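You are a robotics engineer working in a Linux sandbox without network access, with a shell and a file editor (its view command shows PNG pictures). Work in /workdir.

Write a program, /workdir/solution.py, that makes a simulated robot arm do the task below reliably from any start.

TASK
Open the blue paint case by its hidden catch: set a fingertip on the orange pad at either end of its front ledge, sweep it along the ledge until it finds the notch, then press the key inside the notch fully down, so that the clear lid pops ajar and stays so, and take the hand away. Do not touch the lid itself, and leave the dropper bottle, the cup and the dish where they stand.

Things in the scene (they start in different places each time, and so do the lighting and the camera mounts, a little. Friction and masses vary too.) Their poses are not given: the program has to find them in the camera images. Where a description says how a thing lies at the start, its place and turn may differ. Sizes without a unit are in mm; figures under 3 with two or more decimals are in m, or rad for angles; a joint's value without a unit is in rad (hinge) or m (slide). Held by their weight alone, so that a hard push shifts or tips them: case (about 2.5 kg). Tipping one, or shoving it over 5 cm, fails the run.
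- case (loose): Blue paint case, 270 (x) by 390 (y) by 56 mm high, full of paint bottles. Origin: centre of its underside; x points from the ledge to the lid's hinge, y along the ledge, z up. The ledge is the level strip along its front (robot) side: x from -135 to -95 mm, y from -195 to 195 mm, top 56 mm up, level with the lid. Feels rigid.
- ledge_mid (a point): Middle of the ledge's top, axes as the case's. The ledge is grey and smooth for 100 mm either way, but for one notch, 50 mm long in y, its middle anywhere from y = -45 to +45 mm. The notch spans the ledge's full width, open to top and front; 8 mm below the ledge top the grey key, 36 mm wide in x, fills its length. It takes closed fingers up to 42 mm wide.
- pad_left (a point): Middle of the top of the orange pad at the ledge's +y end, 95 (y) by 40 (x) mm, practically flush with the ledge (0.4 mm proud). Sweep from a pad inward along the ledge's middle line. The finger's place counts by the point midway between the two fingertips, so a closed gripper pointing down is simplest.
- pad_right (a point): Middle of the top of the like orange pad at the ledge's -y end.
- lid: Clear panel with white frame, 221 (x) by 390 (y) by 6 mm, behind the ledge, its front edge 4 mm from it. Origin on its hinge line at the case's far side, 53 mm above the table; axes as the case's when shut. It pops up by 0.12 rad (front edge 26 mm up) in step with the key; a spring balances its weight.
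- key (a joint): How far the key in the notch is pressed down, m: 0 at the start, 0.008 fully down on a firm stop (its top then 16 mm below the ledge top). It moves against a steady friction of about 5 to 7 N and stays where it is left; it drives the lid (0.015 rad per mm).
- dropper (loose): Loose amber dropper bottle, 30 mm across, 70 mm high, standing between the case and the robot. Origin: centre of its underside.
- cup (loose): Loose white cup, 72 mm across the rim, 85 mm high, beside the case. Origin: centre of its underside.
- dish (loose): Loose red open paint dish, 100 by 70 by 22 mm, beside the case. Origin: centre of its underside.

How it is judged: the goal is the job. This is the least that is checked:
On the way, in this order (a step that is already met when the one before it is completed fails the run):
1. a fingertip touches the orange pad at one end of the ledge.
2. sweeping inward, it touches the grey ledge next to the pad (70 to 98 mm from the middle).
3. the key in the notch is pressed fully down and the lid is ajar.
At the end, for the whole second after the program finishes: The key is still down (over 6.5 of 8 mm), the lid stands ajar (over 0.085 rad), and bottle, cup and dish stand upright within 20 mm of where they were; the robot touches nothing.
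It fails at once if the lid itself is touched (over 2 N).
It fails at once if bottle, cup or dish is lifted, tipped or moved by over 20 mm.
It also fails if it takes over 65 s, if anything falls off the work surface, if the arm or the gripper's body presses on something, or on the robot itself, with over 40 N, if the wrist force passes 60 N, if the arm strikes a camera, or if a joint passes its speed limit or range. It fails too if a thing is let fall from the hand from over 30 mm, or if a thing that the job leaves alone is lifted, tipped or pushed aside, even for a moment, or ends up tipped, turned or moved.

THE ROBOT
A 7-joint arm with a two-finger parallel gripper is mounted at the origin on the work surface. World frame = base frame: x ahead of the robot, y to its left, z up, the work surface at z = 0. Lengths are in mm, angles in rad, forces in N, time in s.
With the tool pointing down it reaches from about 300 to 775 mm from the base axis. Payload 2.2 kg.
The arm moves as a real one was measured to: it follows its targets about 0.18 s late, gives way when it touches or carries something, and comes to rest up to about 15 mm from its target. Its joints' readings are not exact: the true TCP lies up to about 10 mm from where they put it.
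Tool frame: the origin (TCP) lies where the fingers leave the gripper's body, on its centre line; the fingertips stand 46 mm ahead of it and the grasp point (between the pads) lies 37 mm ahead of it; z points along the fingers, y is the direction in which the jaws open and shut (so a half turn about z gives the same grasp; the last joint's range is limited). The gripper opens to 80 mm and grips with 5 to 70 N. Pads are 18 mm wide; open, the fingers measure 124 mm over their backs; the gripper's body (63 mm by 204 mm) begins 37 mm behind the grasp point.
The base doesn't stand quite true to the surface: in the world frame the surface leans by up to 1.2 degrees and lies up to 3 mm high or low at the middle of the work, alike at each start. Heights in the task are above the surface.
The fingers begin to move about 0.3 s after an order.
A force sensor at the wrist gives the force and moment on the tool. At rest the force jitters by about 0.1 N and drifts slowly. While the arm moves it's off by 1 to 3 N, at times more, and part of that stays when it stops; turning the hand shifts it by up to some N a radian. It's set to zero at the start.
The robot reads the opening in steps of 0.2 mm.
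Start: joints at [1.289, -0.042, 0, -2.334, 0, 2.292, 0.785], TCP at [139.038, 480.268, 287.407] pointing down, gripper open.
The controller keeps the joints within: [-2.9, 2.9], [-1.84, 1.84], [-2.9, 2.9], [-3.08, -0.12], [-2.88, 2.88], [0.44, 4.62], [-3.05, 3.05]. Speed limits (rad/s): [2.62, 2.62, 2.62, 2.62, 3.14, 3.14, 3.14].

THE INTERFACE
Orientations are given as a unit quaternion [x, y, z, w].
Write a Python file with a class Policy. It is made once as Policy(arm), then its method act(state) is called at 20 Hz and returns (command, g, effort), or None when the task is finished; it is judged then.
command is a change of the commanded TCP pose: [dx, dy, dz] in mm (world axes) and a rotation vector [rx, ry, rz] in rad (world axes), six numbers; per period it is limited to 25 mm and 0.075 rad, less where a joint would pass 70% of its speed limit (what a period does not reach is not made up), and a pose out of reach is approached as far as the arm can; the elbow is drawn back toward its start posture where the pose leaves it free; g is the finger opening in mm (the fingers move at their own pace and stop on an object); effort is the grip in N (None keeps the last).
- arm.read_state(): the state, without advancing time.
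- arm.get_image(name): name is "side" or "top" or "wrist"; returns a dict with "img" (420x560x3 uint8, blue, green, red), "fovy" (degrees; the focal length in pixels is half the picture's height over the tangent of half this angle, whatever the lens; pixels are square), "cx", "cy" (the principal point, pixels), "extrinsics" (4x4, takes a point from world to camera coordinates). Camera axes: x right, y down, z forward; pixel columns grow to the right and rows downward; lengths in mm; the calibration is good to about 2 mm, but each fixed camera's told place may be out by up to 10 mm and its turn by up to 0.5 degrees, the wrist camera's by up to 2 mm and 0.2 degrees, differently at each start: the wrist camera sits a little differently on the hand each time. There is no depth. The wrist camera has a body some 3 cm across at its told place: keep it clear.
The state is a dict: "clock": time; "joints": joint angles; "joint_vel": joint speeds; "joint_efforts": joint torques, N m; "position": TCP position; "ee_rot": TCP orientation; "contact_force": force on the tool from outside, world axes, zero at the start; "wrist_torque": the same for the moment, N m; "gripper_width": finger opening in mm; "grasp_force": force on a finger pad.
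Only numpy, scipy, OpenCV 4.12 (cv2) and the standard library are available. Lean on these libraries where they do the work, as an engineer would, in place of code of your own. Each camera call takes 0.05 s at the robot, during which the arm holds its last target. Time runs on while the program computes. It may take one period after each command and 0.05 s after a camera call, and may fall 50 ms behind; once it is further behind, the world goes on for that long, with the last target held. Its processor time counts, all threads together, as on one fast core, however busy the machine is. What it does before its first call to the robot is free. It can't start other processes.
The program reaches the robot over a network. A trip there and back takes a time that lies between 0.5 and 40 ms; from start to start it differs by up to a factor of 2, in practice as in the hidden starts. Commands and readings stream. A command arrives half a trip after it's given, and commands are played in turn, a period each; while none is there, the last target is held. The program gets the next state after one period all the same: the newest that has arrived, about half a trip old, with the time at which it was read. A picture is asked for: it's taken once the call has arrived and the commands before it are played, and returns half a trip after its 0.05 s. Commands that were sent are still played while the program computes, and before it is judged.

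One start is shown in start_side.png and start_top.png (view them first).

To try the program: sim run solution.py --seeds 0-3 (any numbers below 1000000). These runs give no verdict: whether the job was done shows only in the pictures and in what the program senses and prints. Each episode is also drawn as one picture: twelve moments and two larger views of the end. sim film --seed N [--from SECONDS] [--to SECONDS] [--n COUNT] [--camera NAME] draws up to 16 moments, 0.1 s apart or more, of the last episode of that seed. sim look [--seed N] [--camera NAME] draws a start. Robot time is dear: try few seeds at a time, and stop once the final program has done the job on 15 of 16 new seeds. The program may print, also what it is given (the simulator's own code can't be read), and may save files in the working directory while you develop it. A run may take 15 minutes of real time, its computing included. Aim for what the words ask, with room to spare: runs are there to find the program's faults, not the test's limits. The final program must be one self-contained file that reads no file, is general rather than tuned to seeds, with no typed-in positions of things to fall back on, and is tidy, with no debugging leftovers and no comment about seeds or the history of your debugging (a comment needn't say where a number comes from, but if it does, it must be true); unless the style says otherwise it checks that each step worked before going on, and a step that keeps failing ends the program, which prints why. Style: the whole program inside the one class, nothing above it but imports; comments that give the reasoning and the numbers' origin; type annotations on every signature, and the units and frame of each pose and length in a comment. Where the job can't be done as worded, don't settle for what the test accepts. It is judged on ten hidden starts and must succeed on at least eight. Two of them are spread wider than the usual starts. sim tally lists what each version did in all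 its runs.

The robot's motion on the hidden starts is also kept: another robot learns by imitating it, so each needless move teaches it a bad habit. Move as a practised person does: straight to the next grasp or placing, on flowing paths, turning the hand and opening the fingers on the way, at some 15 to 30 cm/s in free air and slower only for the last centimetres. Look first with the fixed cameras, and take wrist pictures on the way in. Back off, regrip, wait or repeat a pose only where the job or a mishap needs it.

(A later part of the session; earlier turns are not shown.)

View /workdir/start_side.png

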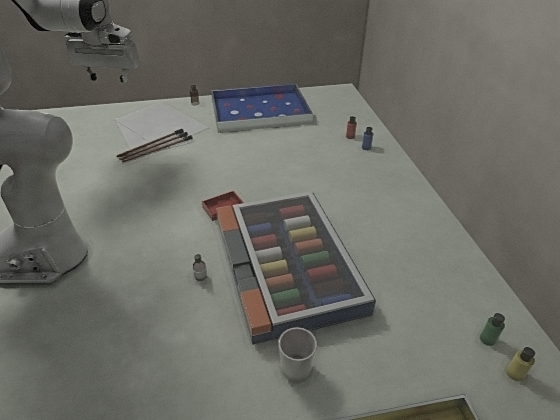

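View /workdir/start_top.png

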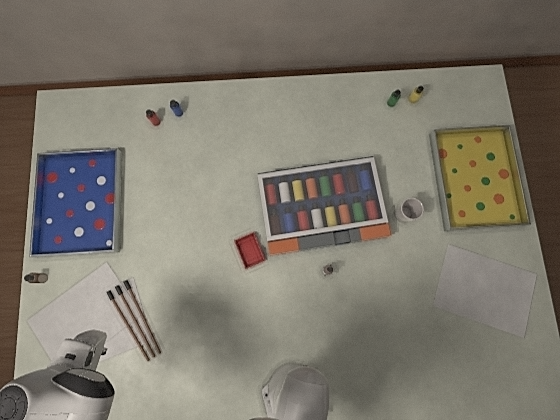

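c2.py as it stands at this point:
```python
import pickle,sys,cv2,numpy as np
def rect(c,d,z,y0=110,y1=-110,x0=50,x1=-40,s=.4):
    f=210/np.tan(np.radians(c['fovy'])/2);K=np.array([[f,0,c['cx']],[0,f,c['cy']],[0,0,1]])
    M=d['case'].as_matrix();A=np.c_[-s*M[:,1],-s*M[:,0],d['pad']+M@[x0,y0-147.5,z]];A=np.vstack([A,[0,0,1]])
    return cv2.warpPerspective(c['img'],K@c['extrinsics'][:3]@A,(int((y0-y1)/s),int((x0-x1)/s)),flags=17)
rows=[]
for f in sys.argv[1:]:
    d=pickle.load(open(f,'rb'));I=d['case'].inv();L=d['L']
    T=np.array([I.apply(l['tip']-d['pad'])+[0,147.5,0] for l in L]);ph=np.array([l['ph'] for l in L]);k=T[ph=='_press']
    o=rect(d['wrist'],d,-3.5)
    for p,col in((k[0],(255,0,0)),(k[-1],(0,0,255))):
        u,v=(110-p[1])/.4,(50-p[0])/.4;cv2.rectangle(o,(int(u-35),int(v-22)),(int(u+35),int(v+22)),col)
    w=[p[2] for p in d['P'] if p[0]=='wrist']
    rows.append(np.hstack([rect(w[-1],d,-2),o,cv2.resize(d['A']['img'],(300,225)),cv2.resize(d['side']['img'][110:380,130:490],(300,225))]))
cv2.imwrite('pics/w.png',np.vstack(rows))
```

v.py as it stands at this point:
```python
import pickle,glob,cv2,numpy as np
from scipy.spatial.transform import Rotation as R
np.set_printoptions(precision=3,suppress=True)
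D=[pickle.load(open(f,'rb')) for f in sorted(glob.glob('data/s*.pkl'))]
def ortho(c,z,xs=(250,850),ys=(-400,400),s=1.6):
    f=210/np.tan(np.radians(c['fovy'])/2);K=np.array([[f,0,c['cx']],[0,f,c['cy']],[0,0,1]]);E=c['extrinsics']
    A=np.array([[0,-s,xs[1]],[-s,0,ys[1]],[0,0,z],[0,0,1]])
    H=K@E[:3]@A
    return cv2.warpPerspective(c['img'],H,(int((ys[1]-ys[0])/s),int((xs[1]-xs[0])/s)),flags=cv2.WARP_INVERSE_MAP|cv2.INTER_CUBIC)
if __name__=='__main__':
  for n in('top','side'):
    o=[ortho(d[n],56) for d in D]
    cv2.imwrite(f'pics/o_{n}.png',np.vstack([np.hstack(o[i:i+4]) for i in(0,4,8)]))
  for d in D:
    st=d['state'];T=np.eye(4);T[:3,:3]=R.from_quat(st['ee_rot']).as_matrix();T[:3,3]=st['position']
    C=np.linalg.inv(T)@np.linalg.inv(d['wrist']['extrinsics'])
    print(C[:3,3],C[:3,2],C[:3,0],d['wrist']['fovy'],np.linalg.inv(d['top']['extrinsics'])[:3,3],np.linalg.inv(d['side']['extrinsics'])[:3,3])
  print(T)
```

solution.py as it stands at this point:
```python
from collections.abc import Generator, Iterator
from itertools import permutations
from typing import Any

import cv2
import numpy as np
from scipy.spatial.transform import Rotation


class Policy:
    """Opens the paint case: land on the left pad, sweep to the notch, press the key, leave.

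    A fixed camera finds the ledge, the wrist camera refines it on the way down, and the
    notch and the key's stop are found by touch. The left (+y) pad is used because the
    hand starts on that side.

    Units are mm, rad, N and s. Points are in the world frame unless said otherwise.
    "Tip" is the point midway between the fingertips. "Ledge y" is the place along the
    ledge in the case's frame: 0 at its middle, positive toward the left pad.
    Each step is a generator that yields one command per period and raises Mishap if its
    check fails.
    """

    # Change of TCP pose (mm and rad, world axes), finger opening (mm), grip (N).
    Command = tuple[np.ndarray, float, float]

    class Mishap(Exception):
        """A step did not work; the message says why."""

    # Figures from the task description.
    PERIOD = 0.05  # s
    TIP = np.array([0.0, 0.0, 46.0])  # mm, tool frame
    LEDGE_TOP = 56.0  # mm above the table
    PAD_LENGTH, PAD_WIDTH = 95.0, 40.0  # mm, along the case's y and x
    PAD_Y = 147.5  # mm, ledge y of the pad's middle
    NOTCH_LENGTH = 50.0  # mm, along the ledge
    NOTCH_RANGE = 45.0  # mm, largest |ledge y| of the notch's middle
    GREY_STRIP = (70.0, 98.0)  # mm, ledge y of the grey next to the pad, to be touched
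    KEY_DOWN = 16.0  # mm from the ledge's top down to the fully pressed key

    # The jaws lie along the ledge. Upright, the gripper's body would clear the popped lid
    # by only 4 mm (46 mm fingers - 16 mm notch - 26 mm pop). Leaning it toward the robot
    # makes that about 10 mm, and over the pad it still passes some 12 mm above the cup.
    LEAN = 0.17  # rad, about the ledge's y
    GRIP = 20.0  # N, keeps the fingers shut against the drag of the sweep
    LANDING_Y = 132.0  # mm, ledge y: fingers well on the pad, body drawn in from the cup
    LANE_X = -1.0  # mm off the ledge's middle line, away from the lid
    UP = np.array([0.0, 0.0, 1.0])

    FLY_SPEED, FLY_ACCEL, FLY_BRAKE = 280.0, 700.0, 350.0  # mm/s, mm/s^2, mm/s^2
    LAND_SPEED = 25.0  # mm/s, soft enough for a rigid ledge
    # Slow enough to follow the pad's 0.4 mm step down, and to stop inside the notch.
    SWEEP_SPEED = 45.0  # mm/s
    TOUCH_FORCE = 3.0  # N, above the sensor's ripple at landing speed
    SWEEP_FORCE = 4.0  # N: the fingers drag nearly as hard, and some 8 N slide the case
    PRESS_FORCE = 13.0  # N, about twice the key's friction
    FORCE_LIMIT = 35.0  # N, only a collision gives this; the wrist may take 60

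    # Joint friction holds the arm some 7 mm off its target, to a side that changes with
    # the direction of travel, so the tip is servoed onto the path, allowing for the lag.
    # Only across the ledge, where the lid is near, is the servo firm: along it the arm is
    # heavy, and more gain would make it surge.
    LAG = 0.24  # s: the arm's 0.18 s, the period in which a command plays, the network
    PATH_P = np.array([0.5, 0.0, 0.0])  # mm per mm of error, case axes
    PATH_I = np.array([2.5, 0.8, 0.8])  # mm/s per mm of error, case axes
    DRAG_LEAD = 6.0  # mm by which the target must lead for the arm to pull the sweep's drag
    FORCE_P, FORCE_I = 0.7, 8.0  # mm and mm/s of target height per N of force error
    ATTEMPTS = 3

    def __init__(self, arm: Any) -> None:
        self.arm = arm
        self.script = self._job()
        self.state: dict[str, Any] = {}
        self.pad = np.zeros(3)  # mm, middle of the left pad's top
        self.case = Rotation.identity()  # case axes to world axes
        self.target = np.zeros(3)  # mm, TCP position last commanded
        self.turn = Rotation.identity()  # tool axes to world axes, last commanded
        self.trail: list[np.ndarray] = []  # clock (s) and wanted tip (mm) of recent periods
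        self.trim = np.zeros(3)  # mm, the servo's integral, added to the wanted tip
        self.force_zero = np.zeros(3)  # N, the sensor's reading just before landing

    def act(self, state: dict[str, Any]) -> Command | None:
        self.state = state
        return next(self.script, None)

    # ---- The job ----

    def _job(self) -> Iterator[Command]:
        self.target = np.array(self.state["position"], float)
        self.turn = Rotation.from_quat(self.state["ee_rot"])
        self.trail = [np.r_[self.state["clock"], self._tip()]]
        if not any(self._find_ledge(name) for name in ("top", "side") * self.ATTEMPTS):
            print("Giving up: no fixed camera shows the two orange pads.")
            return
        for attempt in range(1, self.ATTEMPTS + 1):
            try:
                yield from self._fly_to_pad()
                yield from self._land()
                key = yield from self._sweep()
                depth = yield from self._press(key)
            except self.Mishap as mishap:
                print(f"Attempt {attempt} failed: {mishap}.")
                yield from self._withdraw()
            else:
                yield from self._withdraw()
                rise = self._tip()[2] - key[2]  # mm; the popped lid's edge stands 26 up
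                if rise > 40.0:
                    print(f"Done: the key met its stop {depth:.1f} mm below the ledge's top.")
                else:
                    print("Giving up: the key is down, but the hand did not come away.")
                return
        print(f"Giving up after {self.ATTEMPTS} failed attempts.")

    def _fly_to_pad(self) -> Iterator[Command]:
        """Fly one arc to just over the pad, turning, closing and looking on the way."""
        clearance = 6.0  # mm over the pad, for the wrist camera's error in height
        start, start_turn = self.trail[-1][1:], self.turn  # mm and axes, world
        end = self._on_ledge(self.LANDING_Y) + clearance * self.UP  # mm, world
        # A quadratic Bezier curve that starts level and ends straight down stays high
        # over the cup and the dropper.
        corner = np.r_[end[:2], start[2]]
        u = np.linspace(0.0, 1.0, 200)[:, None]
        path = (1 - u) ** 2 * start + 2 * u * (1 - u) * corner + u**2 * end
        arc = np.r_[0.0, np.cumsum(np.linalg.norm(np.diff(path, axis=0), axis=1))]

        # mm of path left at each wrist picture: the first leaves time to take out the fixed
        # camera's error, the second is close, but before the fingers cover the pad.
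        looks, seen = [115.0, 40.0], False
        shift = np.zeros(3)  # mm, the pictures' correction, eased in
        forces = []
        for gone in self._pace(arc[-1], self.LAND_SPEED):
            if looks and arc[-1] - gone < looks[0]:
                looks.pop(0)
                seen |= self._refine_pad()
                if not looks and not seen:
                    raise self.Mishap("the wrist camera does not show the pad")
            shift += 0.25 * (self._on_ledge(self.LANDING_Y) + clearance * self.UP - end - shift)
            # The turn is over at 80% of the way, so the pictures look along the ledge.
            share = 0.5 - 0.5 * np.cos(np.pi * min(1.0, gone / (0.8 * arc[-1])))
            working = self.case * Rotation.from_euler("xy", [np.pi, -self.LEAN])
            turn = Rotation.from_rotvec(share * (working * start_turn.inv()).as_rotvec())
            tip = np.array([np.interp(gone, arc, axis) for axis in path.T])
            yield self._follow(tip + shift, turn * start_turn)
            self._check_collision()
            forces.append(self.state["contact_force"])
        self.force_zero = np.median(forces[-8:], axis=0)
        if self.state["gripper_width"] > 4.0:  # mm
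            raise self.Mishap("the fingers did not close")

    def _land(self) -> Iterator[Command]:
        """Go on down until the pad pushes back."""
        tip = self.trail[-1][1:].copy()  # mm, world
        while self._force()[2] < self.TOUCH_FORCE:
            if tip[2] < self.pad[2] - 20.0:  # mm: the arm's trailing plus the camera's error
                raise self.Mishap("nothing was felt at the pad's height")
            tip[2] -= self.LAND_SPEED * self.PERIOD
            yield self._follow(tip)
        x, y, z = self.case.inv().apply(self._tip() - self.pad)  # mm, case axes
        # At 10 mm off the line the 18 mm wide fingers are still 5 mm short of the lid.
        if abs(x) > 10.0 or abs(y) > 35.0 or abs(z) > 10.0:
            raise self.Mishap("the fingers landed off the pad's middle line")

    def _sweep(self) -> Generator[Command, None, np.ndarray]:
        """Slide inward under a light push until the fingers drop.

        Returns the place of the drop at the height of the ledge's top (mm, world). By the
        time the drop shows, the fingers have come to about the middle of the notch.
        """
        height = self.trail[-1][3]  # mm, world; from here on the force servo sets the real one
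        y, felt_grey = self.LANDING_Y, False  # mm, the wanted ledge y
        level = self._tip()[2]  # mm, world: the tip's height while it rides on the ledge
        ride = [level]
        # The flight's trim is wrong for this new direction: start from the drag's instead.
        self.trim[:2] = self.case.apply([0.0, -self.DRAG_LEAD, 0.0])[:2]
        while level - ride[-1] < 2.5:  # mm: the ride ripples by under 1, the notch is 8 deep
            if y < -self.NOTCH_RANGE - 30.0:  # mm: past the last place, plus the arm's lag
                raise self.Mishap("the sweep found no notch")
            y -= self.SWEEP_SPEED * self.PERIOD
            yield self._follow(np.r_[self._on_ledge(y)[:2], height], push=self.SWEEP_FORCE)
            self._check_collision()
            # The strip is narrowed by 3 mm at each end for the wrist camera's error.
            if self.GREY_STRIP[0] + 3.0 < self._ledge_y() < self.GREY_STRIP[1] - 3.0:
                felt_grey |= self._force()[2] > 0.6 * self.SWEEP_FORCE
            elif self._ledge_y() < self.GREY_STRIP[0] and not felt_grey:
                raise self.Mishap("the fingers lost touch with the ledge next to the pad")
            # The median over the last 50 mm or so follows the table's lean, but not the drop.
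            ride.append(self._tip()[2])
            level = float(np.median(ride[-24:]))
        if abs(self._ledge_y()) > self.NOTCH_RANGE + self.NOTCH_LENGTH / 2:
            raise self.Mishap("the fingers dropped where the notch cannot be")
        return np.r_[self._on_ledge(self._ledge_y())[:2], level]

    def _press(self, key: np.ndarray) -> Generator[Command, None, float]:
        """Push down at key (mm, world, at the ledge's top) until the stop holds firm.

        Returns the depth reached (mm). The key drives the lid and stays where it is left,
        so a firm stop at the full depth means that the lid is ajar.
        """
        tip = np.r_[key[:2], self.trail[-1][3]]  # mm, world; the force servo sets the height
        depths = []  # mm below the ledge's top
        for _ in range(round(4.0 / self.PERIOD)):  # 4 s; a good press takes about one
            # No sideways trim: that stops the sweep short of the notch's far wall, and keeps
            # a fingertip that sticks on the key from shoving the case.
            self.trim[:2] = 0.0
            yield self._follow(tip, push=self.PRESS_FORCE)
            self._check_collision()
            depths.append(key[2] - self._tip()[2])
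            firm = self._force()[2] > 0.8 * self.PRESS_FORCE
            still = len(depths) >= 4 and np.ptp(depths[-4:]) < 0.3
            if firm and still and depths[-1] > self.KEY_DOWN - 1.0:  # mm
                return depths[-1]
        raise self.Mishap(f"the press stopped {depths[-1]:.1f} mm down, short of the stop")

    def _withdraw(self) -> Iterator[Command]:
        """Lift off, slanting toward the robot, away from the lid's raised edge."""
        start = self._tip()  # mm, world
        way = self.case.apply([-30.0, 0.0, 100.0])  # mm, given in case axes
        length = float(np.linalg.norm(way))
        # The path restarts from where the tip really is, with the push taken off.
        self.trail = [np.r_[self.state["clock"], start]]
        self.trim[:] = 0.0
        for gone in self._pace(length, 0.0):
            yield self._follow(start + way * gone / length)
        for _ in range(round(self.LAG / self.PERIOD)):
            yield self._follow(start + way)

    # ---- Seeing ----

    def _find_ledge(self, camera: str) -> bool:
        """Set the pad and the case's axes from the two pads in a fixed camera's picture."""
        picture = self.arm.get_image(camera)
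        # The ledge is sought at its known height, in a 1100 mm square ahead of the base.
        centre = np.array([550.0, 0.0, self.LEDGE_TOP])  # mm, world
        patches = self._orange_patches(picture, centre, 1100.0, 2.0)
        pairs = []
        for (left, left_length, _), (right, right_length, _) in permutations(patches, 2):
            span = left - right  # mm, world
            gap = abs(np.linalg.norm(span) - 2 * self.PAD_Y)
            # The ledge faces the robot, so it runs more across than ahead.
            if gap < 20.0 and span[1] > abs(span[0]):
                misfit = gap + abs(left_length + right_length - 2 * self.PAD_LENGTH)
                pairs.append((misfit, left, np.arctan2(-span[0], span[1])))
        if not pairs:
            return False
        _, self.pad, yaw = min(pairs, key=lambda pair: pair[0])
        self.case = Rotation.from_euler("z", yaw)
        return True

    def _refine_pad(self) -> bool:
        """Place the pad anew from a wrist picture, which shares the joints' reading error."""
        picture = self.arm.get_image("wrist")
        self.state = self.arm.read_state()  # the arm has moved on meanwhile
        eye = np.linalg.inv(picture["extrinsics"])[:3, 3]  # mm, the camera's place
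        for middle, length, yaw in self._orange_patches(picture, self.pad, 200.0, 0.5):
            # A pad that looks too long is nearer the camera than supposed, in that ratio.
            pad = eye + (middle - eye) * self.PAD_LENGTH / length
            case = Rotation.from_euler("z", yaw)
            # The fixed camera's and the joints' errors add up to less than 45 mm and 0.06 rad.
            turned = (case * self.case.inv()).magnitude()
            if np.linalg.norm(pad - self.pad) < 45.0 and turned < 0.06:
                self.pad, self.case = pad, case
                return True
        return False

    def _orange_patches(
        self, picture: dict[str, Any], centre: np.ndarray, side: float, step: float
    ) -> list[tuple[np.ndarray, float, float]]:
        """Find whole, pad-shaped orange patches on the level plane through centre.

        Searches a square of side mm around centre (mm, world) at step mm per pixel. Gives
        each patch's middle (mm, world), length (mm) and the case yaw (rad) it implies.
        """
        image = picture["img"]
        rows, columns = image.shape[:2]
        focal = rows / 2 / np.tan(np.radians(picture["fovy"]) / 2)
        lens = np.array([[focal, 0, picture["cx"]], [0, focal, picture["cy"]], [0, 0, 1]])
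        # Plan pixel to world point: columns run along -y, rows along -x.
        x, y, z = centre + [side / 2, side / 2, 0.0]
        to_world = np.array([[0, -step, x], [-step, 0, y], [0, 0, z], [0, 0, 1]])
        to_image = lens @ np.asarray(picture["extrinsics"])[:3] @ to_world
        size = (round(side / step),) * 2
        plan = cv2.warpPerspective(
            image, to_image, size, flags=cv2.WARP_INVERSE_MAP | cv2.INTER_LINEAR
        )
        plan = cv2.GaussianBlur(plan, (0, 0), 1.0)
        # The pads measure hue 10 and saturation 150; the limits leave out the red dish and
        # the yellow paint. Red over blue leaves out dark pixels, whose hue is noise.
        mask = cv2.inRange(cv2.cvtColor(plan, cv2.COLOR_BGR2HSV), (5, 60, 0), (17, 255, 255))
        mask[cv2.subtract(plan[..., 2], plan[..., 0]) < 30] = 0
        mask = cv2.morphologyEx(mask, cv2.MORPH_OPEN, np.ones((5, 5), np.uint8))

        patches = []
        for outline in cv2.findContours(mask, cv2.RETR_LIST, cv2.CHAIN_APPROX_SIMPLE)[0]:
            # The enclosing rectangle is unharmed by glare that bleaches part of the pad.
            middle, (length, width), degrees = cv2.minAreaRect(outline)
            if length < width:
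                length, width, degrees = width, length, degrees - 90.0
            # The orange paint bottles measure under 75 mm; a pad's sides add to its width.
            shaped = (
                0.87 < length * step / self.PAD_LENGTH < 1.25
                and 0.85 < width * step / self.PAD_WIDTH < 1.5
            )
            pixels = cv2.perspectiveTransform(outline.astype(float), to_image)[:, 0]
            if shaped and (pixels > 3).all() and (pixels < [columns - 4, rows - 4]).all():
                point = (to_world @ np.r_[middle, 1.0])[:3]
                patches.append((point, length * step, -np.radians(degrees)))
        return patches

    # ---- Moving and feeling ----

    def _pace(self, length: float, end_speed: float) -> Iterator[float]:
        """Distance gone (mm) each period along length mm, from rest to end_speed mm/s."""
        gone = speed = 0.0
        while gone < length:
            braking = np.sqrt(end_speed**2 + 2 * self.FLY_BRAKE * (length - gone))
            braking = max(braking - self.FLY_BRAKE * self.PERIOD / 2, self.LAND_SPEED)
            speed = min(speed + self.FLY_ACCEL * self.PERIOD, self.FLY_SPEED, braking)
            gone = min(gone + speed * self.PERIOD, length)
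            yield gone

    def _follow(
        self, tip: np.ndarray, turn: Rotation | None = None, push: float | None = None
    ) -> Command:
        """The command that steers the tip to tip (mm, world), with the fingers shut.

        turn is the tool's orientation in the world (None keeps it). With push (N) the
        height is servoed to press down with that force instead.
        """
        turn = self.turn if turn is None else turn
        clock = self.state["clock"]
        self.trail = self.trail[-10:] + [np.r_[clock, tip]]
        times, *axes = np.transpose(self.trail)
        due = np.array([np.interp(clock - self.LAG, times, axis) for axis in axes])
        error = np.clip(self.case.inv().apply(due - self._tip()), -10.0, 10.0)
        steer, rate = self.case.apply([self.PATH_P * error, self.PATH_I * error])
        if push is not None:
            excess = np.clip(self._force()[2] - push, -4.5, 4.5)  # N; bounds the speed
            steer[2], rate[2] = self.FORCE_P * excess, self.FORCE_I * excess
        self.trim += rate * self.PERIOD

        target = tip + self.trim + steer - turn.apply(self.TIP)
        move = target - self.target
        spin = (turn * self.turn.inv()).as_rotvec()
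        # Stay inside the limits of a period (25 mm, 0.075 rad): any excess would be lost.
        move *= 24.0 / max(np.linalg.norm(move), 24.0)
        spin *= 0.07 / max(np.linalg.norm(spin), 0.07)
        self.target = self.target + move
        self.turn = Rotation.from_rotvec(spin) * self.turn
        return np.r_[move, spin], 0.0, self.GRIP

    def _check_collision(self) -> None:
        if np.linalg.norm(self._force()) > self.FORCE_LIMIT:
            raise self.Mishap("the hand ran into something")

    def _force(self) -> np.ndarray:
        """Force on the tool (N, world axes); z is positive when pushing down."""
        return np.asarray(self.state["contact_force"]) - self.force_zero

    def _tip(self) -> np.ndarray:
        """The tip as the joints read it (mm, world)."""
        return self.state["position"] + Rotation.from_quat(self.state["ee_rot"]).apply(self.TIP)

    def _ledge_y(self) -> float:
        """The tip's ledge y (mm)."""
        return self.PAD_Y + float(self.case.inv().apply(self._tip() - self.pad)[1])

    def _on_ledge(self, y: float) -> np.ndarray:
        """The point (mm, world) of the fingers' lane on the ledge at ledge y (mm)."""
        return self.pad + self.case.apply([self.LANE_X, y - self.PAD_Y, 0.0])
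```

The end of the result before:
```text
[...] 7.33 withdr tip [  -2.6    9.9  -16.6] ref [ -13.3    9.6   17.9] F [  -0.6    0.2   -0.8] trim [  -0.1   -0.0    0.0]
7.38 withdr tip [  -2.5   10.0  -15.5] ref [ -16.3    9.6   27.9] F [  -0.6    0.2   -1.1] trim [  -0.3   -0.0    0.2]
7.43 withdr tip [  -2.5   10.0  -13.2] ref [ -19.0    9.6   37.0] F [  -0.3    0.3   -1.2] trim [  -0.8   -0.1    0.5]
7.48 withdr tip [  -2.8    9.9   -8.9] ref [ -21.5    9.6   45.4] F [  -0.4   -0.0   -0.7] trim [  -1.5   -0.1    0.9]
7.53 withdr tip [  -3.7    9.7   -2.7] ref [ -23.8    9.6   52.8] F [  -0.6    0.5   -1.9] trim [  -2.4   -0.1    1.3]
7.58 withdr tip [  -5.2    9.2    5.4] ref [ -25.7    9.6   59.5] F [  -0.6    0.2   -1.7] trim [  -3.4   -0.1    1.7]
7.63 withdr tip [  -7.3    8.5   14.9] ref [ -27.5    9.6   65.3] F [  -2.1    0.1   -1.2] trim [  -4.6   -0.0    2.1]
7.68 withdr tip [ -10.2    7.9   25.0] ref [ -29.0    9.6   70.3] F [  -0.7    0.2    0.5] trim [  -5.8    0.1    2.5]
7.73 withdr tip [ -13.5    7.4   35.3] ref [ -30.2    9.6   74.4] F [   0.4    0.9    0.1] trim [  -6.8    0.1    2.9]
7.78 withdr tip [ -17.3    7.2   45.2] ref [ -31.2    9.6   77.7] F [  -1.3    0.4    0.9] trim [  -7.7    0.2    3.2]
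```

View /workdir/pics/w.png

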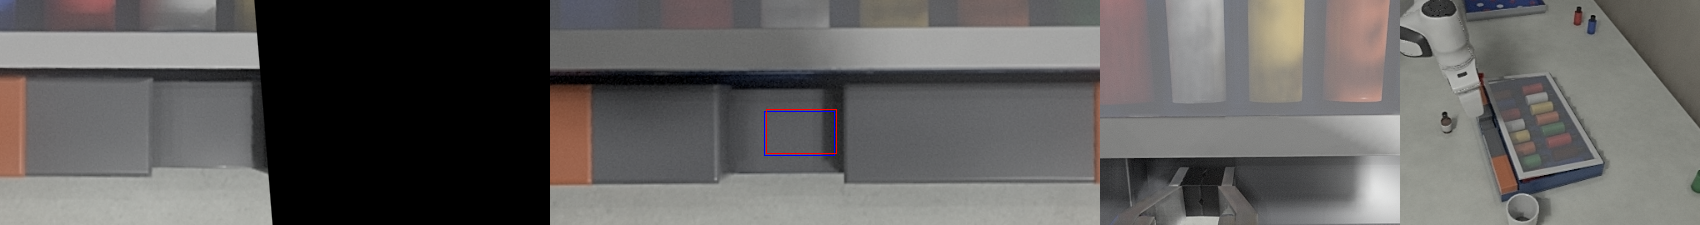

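```bash
cd /workdir; python3 - <<'E'
s=open('solution.py').read()
def r(a,b):
    global s
    assert s.count(a)==1,a
    s=s.replace(a,b)
r("    FORCE_P, FORCE_I = 0.7, 8.0  #","    # The force servo is mild: near the base the arm is stiff, and high gains make it hop.\n    FORCE_P, FORCE_I = 0.5, 4.5  #")
r("push, -4.5, 4.5)","push, -8.0, 8.0)")
r("SWEEP_SPEED = 45.0","SWEEP_SPEED = 40.0")
r("> 0.6 * self.SWEEP_FORCE","> self.SWEEP_FORCE / 2")
r('''        height = self.trail[-1][3]  # mm, world; from here on the force servo sets the real one
''','''        # Take back the lead that the target had on landing; the force servo does the rest.
        height = self.trail[-1][3] + self.LAND_SPEED * self.LAG  # mm, world
''')
a=s.index("    def _press(");b=s.index("    def _withdraw(")
s=s[:a]+'''    def _press(self, key: np.ndarray) -> Generator[Command, None, float]:
        """Push down at key (mm, world, at the ledge's top) until the stop holds firm.

        Returns the depth reached (mm). The key drives the lid and stays where it is left,
        so a firm stop at the full depth means that the lid is ajar.
        """
        # The fingers flare, so off the notch's middle they can wedge on a wall just short of
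        # the stop. Then they ease off and shift, first away from the far wall.
        for aside in (0.0, 6.0, -6.0):  # mm along the case's y
            tip = np.r_[key[:2], self.trail[-1][3]] + self.case.apply([0.0, aside, 0.0])
            if aside:
                for _ in range(round(1.2 / self.PERIOD)):
                    yield self._follow(tip, push=0.0)
            yield from self._push_until_still(tip)
            depth = key[2] - self._tip()[2]
            # On the true stop the joints read about 0.7 mm more than the key's full depth.
            if depth > self.KEY_DOWN + 0.25:
                return depth
        raise self.Mishap(f"the press stopped {depth:.1f} mm down, short of the stop")

    def _push_until_still(self, tip: np.ndarray) -> Iterator[Command]:
        """Press down at tip (mm, world; the force servo sets the height) until it holds."""
        heights = []  # mm, world
        for _ in range(round(4.0 / self.PERIOD)):  # 4 s; a good press takes about one
            # No sideways trim: that stops the sweep short of the notch's far wall, and keeps
            # a fingertip that sticks on the key from shoving the case.
            self.trim[:2] = 0.0
            yield self._follow(tip, push=self.PRESS_FORCE)
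            self._check_collision()
            heights.append(self._tip()[2])
            firm = self._force()[2] > 0.8 * self.PRESS_FORCE
            if firm and len(heights) >= 4 and np.ptp(heights[-4:]) < 0.3:
                return
        raise self.Mishap("the press met no firm stop")

'''+s[b:]
open('solution.py','w').write(s)
s=open('show.py').read();open('show.py','w').write(s)
E
cat solution.py devtail.py > dev.py; sim run dev.py --seeds 111,3,101,1 | tee out.txt | grep -v -e find -e drawn -e printed -e refine; F=$(grep -o '/workdir/data/r.*pkl' out.txt); python3 summ.py $F; for f in $F; do python3 - $f <<'E'
import pickle,sys,numpy as np
d=pickle.load(open(sys.argv[1],'rb'));I=d['case'].inv()
print(' '.join('%.0f:%.0f'%(I.apply(l['tip']-d['pad'])[1]+147.5,l['F'][2]) for l in d['L'] if l['ph'] in('_sweep','_press')))
E
done; python3 c2.py $F
```

View /workdir/pics/w.png

```text
seed 111: ran (9.71 s)
  peaks (forces smoothed over 0.04 s; joint_speed as a share of its limit): {'wrist_N': 18.06, 'joint_speed': 0.58}
    Done: the key met its stop 16.8 mm below the ledge's top.
    /workdir/data/r1799224588157277637.pkl
seed 3: ran (11.51 s)
  peaks (forces smoothed over 0.04 s; joint_speed as a share of its limit): {'wrist_N': 15.73, 'joint_speed': 0.37}
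    Done: the key met its stop 16.9 mm below the ledge's top.
    /workdir/data/r1799224589719639633.pkl
seed 101: ran (11.04 s)
  peaks (forces smoothed over 0.04 s; joint_speed as a share of its limit): {'wrist_N': 18.11, 'joint_speed': 0.3}
    Done: the key met its stop 16.8 mm below the ledge's top.
    /workdir/data/r1799224589275546444.pkl
seed 1: ran (10.41 s)
  peaks (forces smoothed over 0.04 s; joint_speed as a share of its limit): {'wrist_N': 18.76, 'joint_speed': 0.29}
    Done: the key met its stop 16.7 mm below the ledge's top.
    /workdir/data/r1799224589378496748.pkl
4 run
land [  0.1 131.6  -1.4] vz 16 x[-9.9 0.4] Fz70-98[0.0 9.0] Fxy sw 9.2 pr 8.4 key [ -2.8  20.2 -19. ] depth 16.6 t [3.5, 6.2, 7.0] 8.2 vy [ 1. 44. 93.] shift [-1.  -1.3] [-1.3 -0.4]
land [  0.  132.4  -2.4] vz 15 x[-11.6 0.4] Fz70-98[0.1 3.2] Fxy sw 6.1 pr 8.3 key [ -3.9 -42.3 -20.4] depth 16.9 t [3.6, 8.0, 8.8] 10.0 vy [25. 41. 58.] shift [-0.8 -2.3] hid
land [  0.5 133.1  -1.2] vz 11 x[-11.6 0.5] Fz70-98[0.9 3.6] Fxy sw 5.7 pr 9.9 key [ -4.3 -23.6 -19.1] depth 16.9 t [3.6, 7.5, 8.3] 9.6 vy [23. 41. 56.] shift hid hid
land [ -0.  131.6  -0.8] vz 14 x[-10.5 1.8] Fz70-98[3.2 5.1] Fxy sw 6.0 pr 10.3 key [ -4.  -23.5 -18.7] depth 16.8 t [3.0, 6.9, 7.7] 8.9 vy [23. 42. 53.] shift [-0.7 -0.7] hid
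132:6 132:10 132:12 131:4 131:1 129:0 127:0 125:0 123:2 121:3 119:4 119:6 119:5 118:5 117:3 115:2 112:2 109:2 106:3 103:2 100:1 97:0 94:0 91:0 89:1 87:2 86:4 85:5 85:3 84:2 82:0 79:1 77:6 76:8 76:9 75:8 75:3 72:0 69:0 64:-0 59:-0 56:8 54:8 54:8 54:8 54:9 54:8 53:1 49:0 45:-0 40:0 35:0 31:0 28:0 25:0 23:0 21:-0 20:0 20:0 20:5 20:5 20:5 20:5 20:5 20:6 20:6 20:6 20:6 20:13 20:17 20:17
132:6 132:7 132:8 132:6 132:4 131:3 129:3 127:4 125:3 123:4 121:4 119:4 117:4 115:4 113:4 111:4 109:4 107:4 105:4 103:4 101:3 98:1 95:0 92:0 88:0 86:0 83:0 81:2 80:2 79:2 78:3 77:3 76:3 75:3 73:3 72:3 70:4 68:3 66:3 64:4 62:4 60:4 58:5 56:4 53:3 51:3 49:3 47:4 45:4 43:4 41:4 39:4 37:4 35:4 33:4 31:4 29:4 27:4 25:4 23:5 21:4 19:4 17:4 15:4 12:3 10:4 8:4 6:4 4:4 3:4 1:3 -1:4 -3:4 -6:4 -7:4 -9:4 -11:4 -13:3 -16:7 -17:3 -19:4 -21:3 -23:3 -25:4 -28:3 -30:1 -34:1 -37:0 -40:1 -43:1 -43:5 -43:5 -43:5 -42:5 -42:5 -42:6 -42:6 -42:6 -42:6 -42:6 -42:6 -42:18 -42:15 -42:15
133:5 133:7 133:9 133:6 132:3 131:2 129:2 127:1 124:1 121:2 119:2 117:3 115:3 113:3 112:3 110:4 109:3 107:3 105:4 104:4 102:4 100:2 97:1 94:1 90:2 88:3 86:3 84:3 83:3 82:4 81:3 80:3 78:2 76:2 74:3 72:4 70:3 68:3 66:3 64:4 62:4 61:4 59:4 57:4 55:4 53:4 50:4 48:4 46:4 44:4 41:5 39:4 37:4 35:3 33:4 31:4 29:4 27:3 25:4 23:4 21:4 19:5 17:5 15:4 13:5 11:4 8:4 6:3 3:5 2:4 1:3 -1:4 -3:3 -5:4 -7:3 -10:1 -13:-0 -17:-1 -21:0 -24:1 -25:6 -24:5 -24:4 -24:5 -24:5 -24:5 -24:6 -24:6 -24:6 -24:6 -23:7 -24:17 -24:16 -24:17
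132:6 132:7 131:8 131:6 131:4 131:3 130:2 128:2 126:3 123:3 121:3 119:3 117:4 116:4 114:5 113:5 112:4 110:4 108:3 105:4 103:4 100:4 98:4 95:5 93:4 91:4 89:4 87:5 85:4 82:4 80:4 78:4 76:4 74:3 72:4 69:4 68:4 66:4 64:4 62:4 60:4 58:4 56:4 54:4 52:3 49:3 47:3 45:3 43:3 41:3 39:4 37:3 34:3 32:2 30:2 28:2 26:2 24:2 21:2 19:2 17:2 15:2 13:2 11:2 10:3 8:2 7:2 5:3 3:4 2:6 2:4 1:3 -0:2 -3:3 -6:4 -9:1 -12:-1 -16:-0 -19:1 -22:0 -24:0 -24:5 -24:5 -24:5 -24:5 -24:5 -24:6 -23:6 -23:6 -23:6 -23:21 -23:17 -23:17
```

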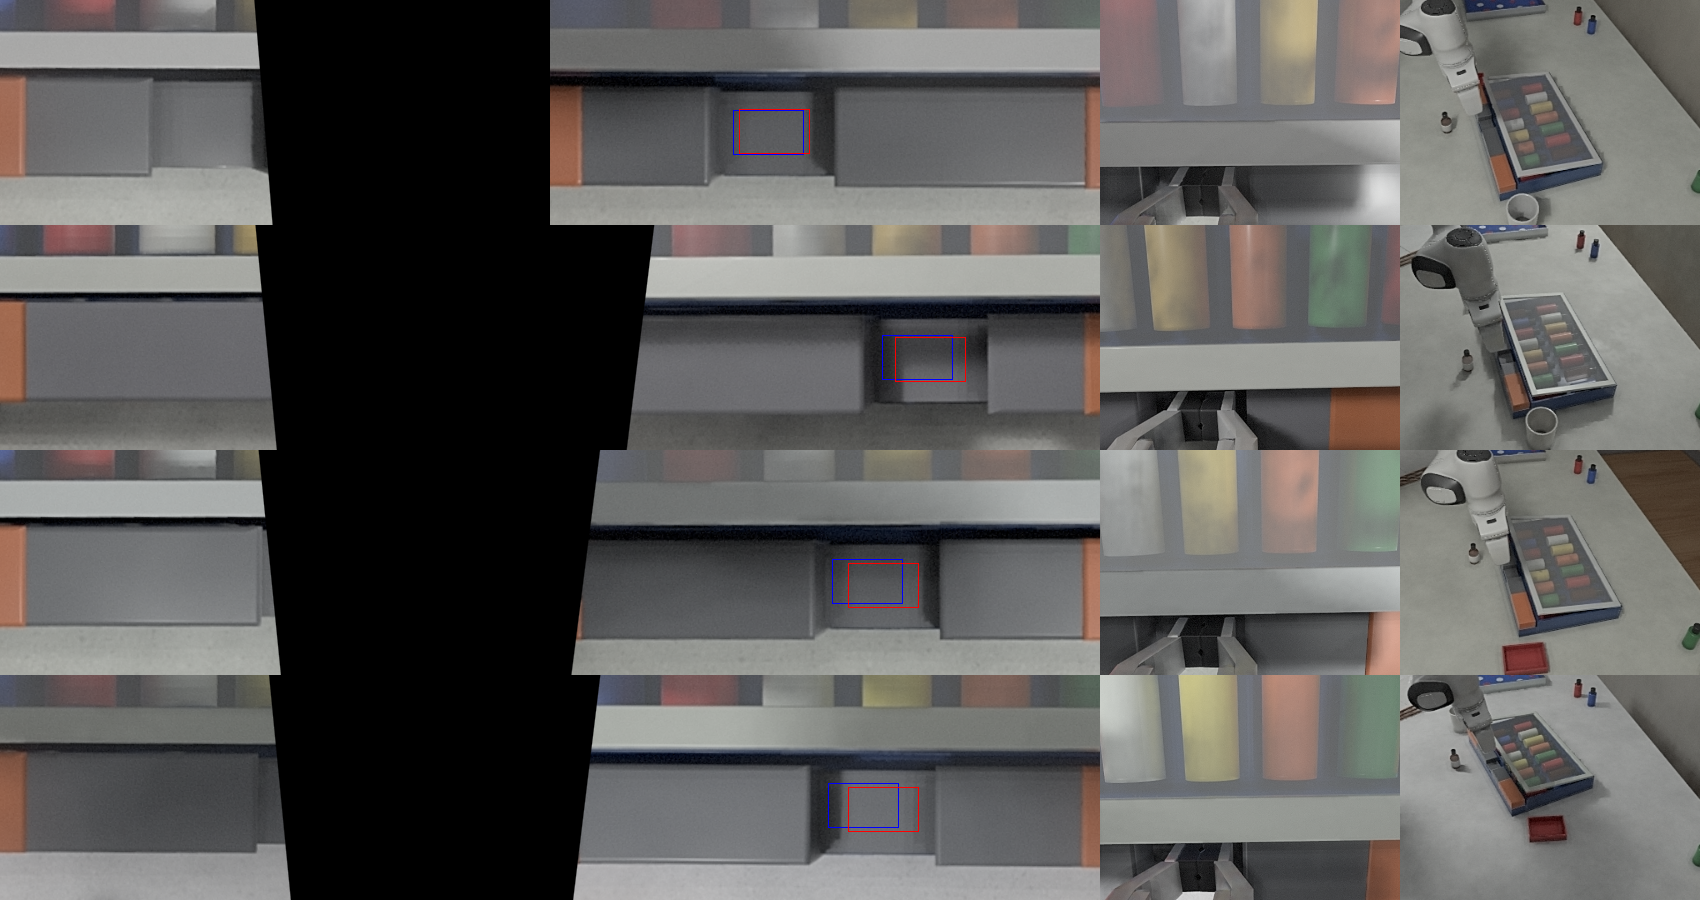

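```bash
cd /workdir; cat > fz.py <<'E'
import pickle,sys,numpy as np
for f in sys.argv[1:]:
  d=pickle.load(open(f,'rb'));I=d['case'].inv()
  print(' '.join('%.0f:%.0f'%(I.apply(l['tip']-d['pad'])[1]+147.5,l['F'][2]) for l in d['L'] if l['ph'] in('_sweep','_press')))
E
i=0; for v in "FORCE_P=0.0; FORCE_I=4.0" "FORCE_P=1.0; FORCE_I=2.5" "PATH_P=np.zeros(3); PATH_I=np.array([1.2,0.8,0.8])"; do i=$((i+1)); (cat solution.py devtail.py; echo "    $v") > dev$i.py; echo "== $v"; sim run dev$i.py --seeds 111 > out$i.txt; F=$(grep -o '/workdir/data/r.*pkl' out$i.txt); python3 summ.py $F; python3 fz.py $F; done; python3 - $F <<'E'
import pickle,sys,numpy as np
np.set_printoptions(precision=2,suppress=True)
d=pickle.load(open(sys.argv[1],'rb'))
for l in d['L'][::8]: print(round(l['t'],1),l['ph'],l['st']['joints'],l['st']['joint_vel'])
E
```

```text
== FORCE_P=0.0; FORCE_I=4.0
land [  0.1 131.6  -1.4] vz 16 x[-10.0 0.3] Fz70-98[-0.5 12.3] Fxy sw 10.6 pr 9.7 key [ -2.4  15.1 -19. ] depth 16.5 t [3.5, 6.5, 7.5] 8.7 vy [ 1. 41. 89.] shift [-1.  -0.4] [-1.5  0.7]
132:6 132:10 132:12 131:5 131:4 130:3 129:2 128:2 126:3 124:3 121:2 119:3 117:3 115:3 113:3 112:3 110:4 108:4 106:3 104:2 102:2 99:1 95:-0 92:-0 89:0 86:-0 83:-0 81:-0 80:1 78:1 77:10 77:11 77:12 77:11 77:9 76:3 74:-0 70:-0 66:0 62:-0 58:-0 54:-1 51:0 49:2 48:8 48:8 48:8 48:8 48:8 48:9 48:8 46:-0 42:0 38:1 33:0 28:1 24:0 21:-0 18:-0 16:0 14:-0 13:-0 12:4 12:1 12:0 14:0 15:0 15:4 15:5 15:5 15:5 15:5 15:5 15:5 15:5 15:6 15:6 15:5 15:19 15:17 15:16
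== FORCE_P=1.0; FORCE_I=2.5
land [  0.1 131.6  -1.4] vz 16 x[-11.1 0.7] Fz70-98[-0.2 9.8] Fxy sw 9.6 pr 7.2 key [ -3.9  27.6 -18.9] depth 16.6 t [3.5, 6.1, 7.1] 8.3 vy [ 1. 43. 85.] shift [-1.2 -0.8] [-1.3 -0.2]
132:6 132:10 132:12 131:3 130:0 129:1 127:-0 125:-0 123:2 120:3 119:4 118:6 118:5 118:4 117:3 115:1 112:2 109:2 106:3 103:3 101:2 98:0 95:0 92:0 89:2 88:3 86:3 86:2 84:1 82:0 79:1 77:6 77:8 77:10 77:7 76:2 73:-0 70:0 65:1 61:-0 57:6 56:7 56:7 56:8 56:8 55:3 53:0 49:0 45:1 41:-0 37:0 33:-0 30:0 28:0 26:0 26:1 28:5 28:5 28:5 28:5 28:5 28:5 28:5 28:5 28:5 28:5 28:5 28:5 28:5 28:6 28:13 28:12 28:12
== PATH_P=np.zeros(3); PATH_I=np.array([1.2,0.8,0.8])
land [ -1.8 131.7  -1.2] vz 20 x[-9.3 0.2] Fz70-98[0.2 3.9] Fxy sw 7.2 pr 7.9 key [ -4.   18.4 -18.7] depth 16.8 t [3.5, 6.3, 7.0] 8.2 vy [14. 41. 63.] shift [-0.6 -0.4] [-1.  -0.6]
132:6 132:11 132:12 131:4 131:1 130:0 128:-0 125:-0 123:1 121:3 120:6 120:6 120:5 119:3 117:2 114:1 111:2 108:2 105:2 102:1 99:0 96:1 94:0 91:2 90:3 89:3 89:3 88:2 86:2 84:3 82:4 81:4 79:4 77:3 75:3 73:4 71:4 69:4 67:4 65:3 62:3 60:3 58:4 56:5 54:5 52:4 50:4 47:2 44:6 43:5 42:3 40:2 38:2 35:3 32:0 28:1 25:-0 21:-0 18:0 18:2 18:5 18:5 18:5 18:5 18:6 18:6 18:6 18:5 19:8 18:17 18:16
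0.0 _fly_to_pad [ 1.29 -0.04  0.   -2.33 -0.    2.29  0.79] [ 0.    0.   -0.   -0.01  0.   -0.   -0.  ]
0.5 _fly_to_pad [ 1.28 -0.05 -0.02 -2.36 -0.    2.29  0.78] [-0.1  -0.14 -0.12 -0.23  0.   -0.   -0.08]
0.9 _fly_to_pad [ 1.17 -0.21 -0.09 -2.55 -0.04  2.32  0.77] [-0.43 -0.56 -0.18 -0.58 -0.14  0.11  0.02]
1.3 _fly_to_pad [ 0.96 -0.41 -0.14 -2.75 -0.12  2.38  0.9 ] [-0.62 -0.4  -0.08 -0.44 -0.22  0.18  0.47]
1.7 _fly_to_pad [ 0.69 -0.51 -0.19 -2.88 -0.21  2.47  1.06] [-0.65 -0.03 -0.19 -0.19 -0.23  0.32  0.27]
2.1 _fly_to_pad [ 0.48 -0.46 -0.31 -2.92 -0.29  2.63  1.1 ] [-0.35  0.38 -0.4  -0.   -0.15  0.53 -0.01]
2.5 _fly_to_pad [ 0.47 -0.18 -0.52 -2.85 -0.14  2.86  0.81] [ 0.32  0.74 -0.39  0.26  1.42  0.47 -1.4 ]
3.0 _fly_to_pad [ 0.44  0.12 -0.4  -2.74  0.53  3.    0.24] [-0.6   0.5   0.78  0.22  0.82  0.21 -0.68]
3.4 _land [ 0.27  0.23 -0.21 -2.69  0.61  3.05  0.16] [-0.29  0.07  0.28  0.03 -0.    0.06 -0.01]
3.8 _sweep [ 0.2   0.23 -0.16 -2.69  0.6   3.06  0.16] [-0.17 -0.    0.06  0.   -0.01  0.01 -0.  ]
4.2 _sweep [ 0.1   0.23 -0.1  -2.69  0.58  3.06  0.14] [-0.15 -0.    0.01 -0.   -0.16 -0.   -0.  ]
4.6 _sweep [-0.    0.23 -0.05 -2.68  0.55  3.06  0.12] [-0.29  0.02  0.13  0.01 -0.06  0.   -0.09]
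5.0 _sweep [-0.09  0.24 -0.   -2.67  0.52  3.06  0.11] [-0.2   0.03  0.11  0.04 -0.09 -0.   -0.  ]
5.4 _sweep [-0.16  0.25  0.03 -2.66  0.48  3.06  0.11] [-0.18  0.03  0.06  0.04 -0.1   0.   -0.01]
5.8 _sweep [-0.23  0.26  0.05 -2.64  0.44  3.06  0.1 ] [-0.16  0.02  0.03  0.04 -0.1  -0.   -0.02]
6.2 _sweep [-0.29  0.27  0.07 -2.63  0.41  3.06  0.08] [-0.2   0.07  0.03  0.06 -0.07  0.   -0.09]
6.6 _press [-0.35  0.3   0.09 -2.61  0.39  3.07  0.06] [-0.08  0.05  0.08 -0.   -0.01  0.07 -0.  ]
7.0 _press [-0.39  0.33  0.12 -2.61  0.37  3.11  0.06] [-0.07  0.    0.06 -0.   -0.05 -0.    0.  ]
7.4 _withdraw [-0.4   0.31  0.13 -2.62  0.34  3.08  0.07] [-0.04 -0.24  0.   -0.04 -0.09 -0.26  0.06]
7.8 _withdraw [-0.41  0.06  0.11 -2.68  0.29  2.9   0.1 ] [ 0.   -0.65 -0.08 -0.22 -0.1  -0.42  0.07]
8.2 - [-0.41 -0.07  0.09 -2.74  0.27  2.82  0.11] [-0.   -0.03 -0.02 -0.05 -0.01  0.    0.  ]
```

```bash
cd /workdir; python3 - <<'E'
s=open('solution.py').read()
def r(a,b):
    global s
    assert s.count(a)==1,a
    s=s.replace(a,b)
r('''    # makes that about 10 mm, and over the pad it still passes some 12 mm above the cup.
    LEAN = 0.17''','''    # makes that about 8 mm, and over the pad it still passes some 14 mm above the cup.
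    # More lean would straighten the wrist into its singular pose when the case is near.
    LEAN = 0.10''')
r('''    # Only across the ledge, where the lid is near, is the servo firm: along it the arm is
    # heavy, and more gain would make it surge.
''','''    # Both servos are mild: high gains make the dragging fingers stick and hop.
''')
r('''    PATH_P = np.array([0.5, 0.0, 0.0])  # mm per mm of error, case axes
    PATH_I = np.array([2.5, 0.8, 0.8])  # mm/s per mm of error, case axes
''','''    PATH_I = 1.1  # mm/s of target per mm of error
''')
r("    # The force servo is mild: near the base the arm is stiff, and high gains make it hop.\n","")
a=s.index("        error = np.clip(self.case");b=s.index("        self.trim += rate")
s=s[:a]+'''        rate = self.PATH_I * np.clip(due - self._tip(), -10.0, 10.0)  # mm/s, world
        relief = 0.0  # mm, upward
        if push is not None:
            excess = np.clip(self._force()[2] - push, -8.0, 8.0)  # N; bounds the speed
            relief, rate[2] = self.FORCE_P * excess, self.FORCE_I * excess
'''+s[b:]
r("self.trim + steer - turn.apply(self.TIP)","self.trim + relief * self.UP - turn.apply(self.TIP)  # mm, TCP, world")
r('''        # A quadratic Bezier curve that starts level and ends straight down stays high
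        # over the cup and the dropper.
        corner = np.r_[end[:2], start[2]]
        u = np.linspace(0.0, 1.0, 200)[:, None]
        path = (1 - u) ** 2 * start + 2 * u * (1 - u) * corner + u**2 * end
''','''        # The arc starts level and ends straight down, so it stays high over the cup. It swings
        # about the base, as a straight line would fold the elbow almost to its limit.
        u = np.linspace(0.0, 1.0, 200)
        across = 1 - (1 - u) ** 2
        first, last = complex(*start[:2]), complex(*end[:2])
        plan = first * (last / first) ** across  # x + iy: radius and bearing change together
        path = np.c_[plan.real, plan.imag, start[2] + (end[2] - start[2]) * u**2]
''')
open('solution.py','w').write(s)
E
cat > scan.sh <<'E'
for s in $(seq 200 319); do p=$(sim look --seed $s --camera top | cut -d' ' -f2); mv $p data/top_$s.png; done
E
time bash scan.sh; cat > scan.py <<'E'
from v import *
import solution
o=[]
for f in sorted(glob.glob('data/top_*.png')):
    im=cv2.imread(f);c=dict(D[2]['top'],img=im)
    class A:
        def get_image(s,k): return c
    p=solution.Policy(A());r=p._find_ledge('top')
    if not r: print('miss',f,im.shape);continue
    m=p.pad+p.case.apply([0,-147.5,0]);o.append((int(f[-7:-4]),m[0],m[1],np.degrees(p.case.as_rotvec()[2]),np.hypot(*p.pad[:2])))
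o=np.array(o).round()
for k in(1,2,3,4):
    i=np.argsort(o[:,k]);print(k,o[i[:3]].tolist(),o[i[-3:]].tolist())
E
python3 scan.py
```

```text
1 [[285.0, 385.0, -80.0, -22.0, 445.0], [270.0, 405.0, 23.0, -8.0, 459.0], [261.0, 410.0, 20.0, -11.0, 469.0]] [[236.0, 539.0, -81.0, 2.0, 537.0], [268.0, 544.0, 63.0, 2.0, 578.0], [318.0, 558.0, -27.0, -11.0, 598.0]]
2 [[284.0, 513.0, -178.0, 9.0, 490.0], [278.0, 503.0, -151.0, 2.0, 497.0], [306.0, 453.0, -150.0, 8.0, 433.0]] [[204.0, 490.0, 167.0, -9.0, 600.0], [213.0, 469.0, 170.0, 0.0, 565.0], [293.0, 444.0, 188.0, -13.0, 581.0]]
3 [[285.0, 385.0, -80.0, -22.0, 445.0], [264.0, 515.0, 55.0, -19.0, 596.0], [258.0, 490.0, 139.0, -18.0, 605.0]] [[230.0, 470.0, -30.0, 15.0, 447.0], [273.0, 464.0, 24.0, 15.0, 457.0], [288.0, 513.0, -94.0, 16.0, 474.0]]
4 [[215.0, 427.0, -56.0, 11.0, 409.0], [272.0, 417.0, -32.0, 8.0, 413.0], [276.0, 453.0, -96.0, 13.0, 421.0]] [[258.0, 490.0, 139.0, -18.0, 605.0], [245.0, 509.0, 129.0, -15.0, 610.0], [271.0, 523.0, 152.0, -9.0, 622.0]]

real	3m2.873s
user	0m3.341s
sys	0m0.988s
```

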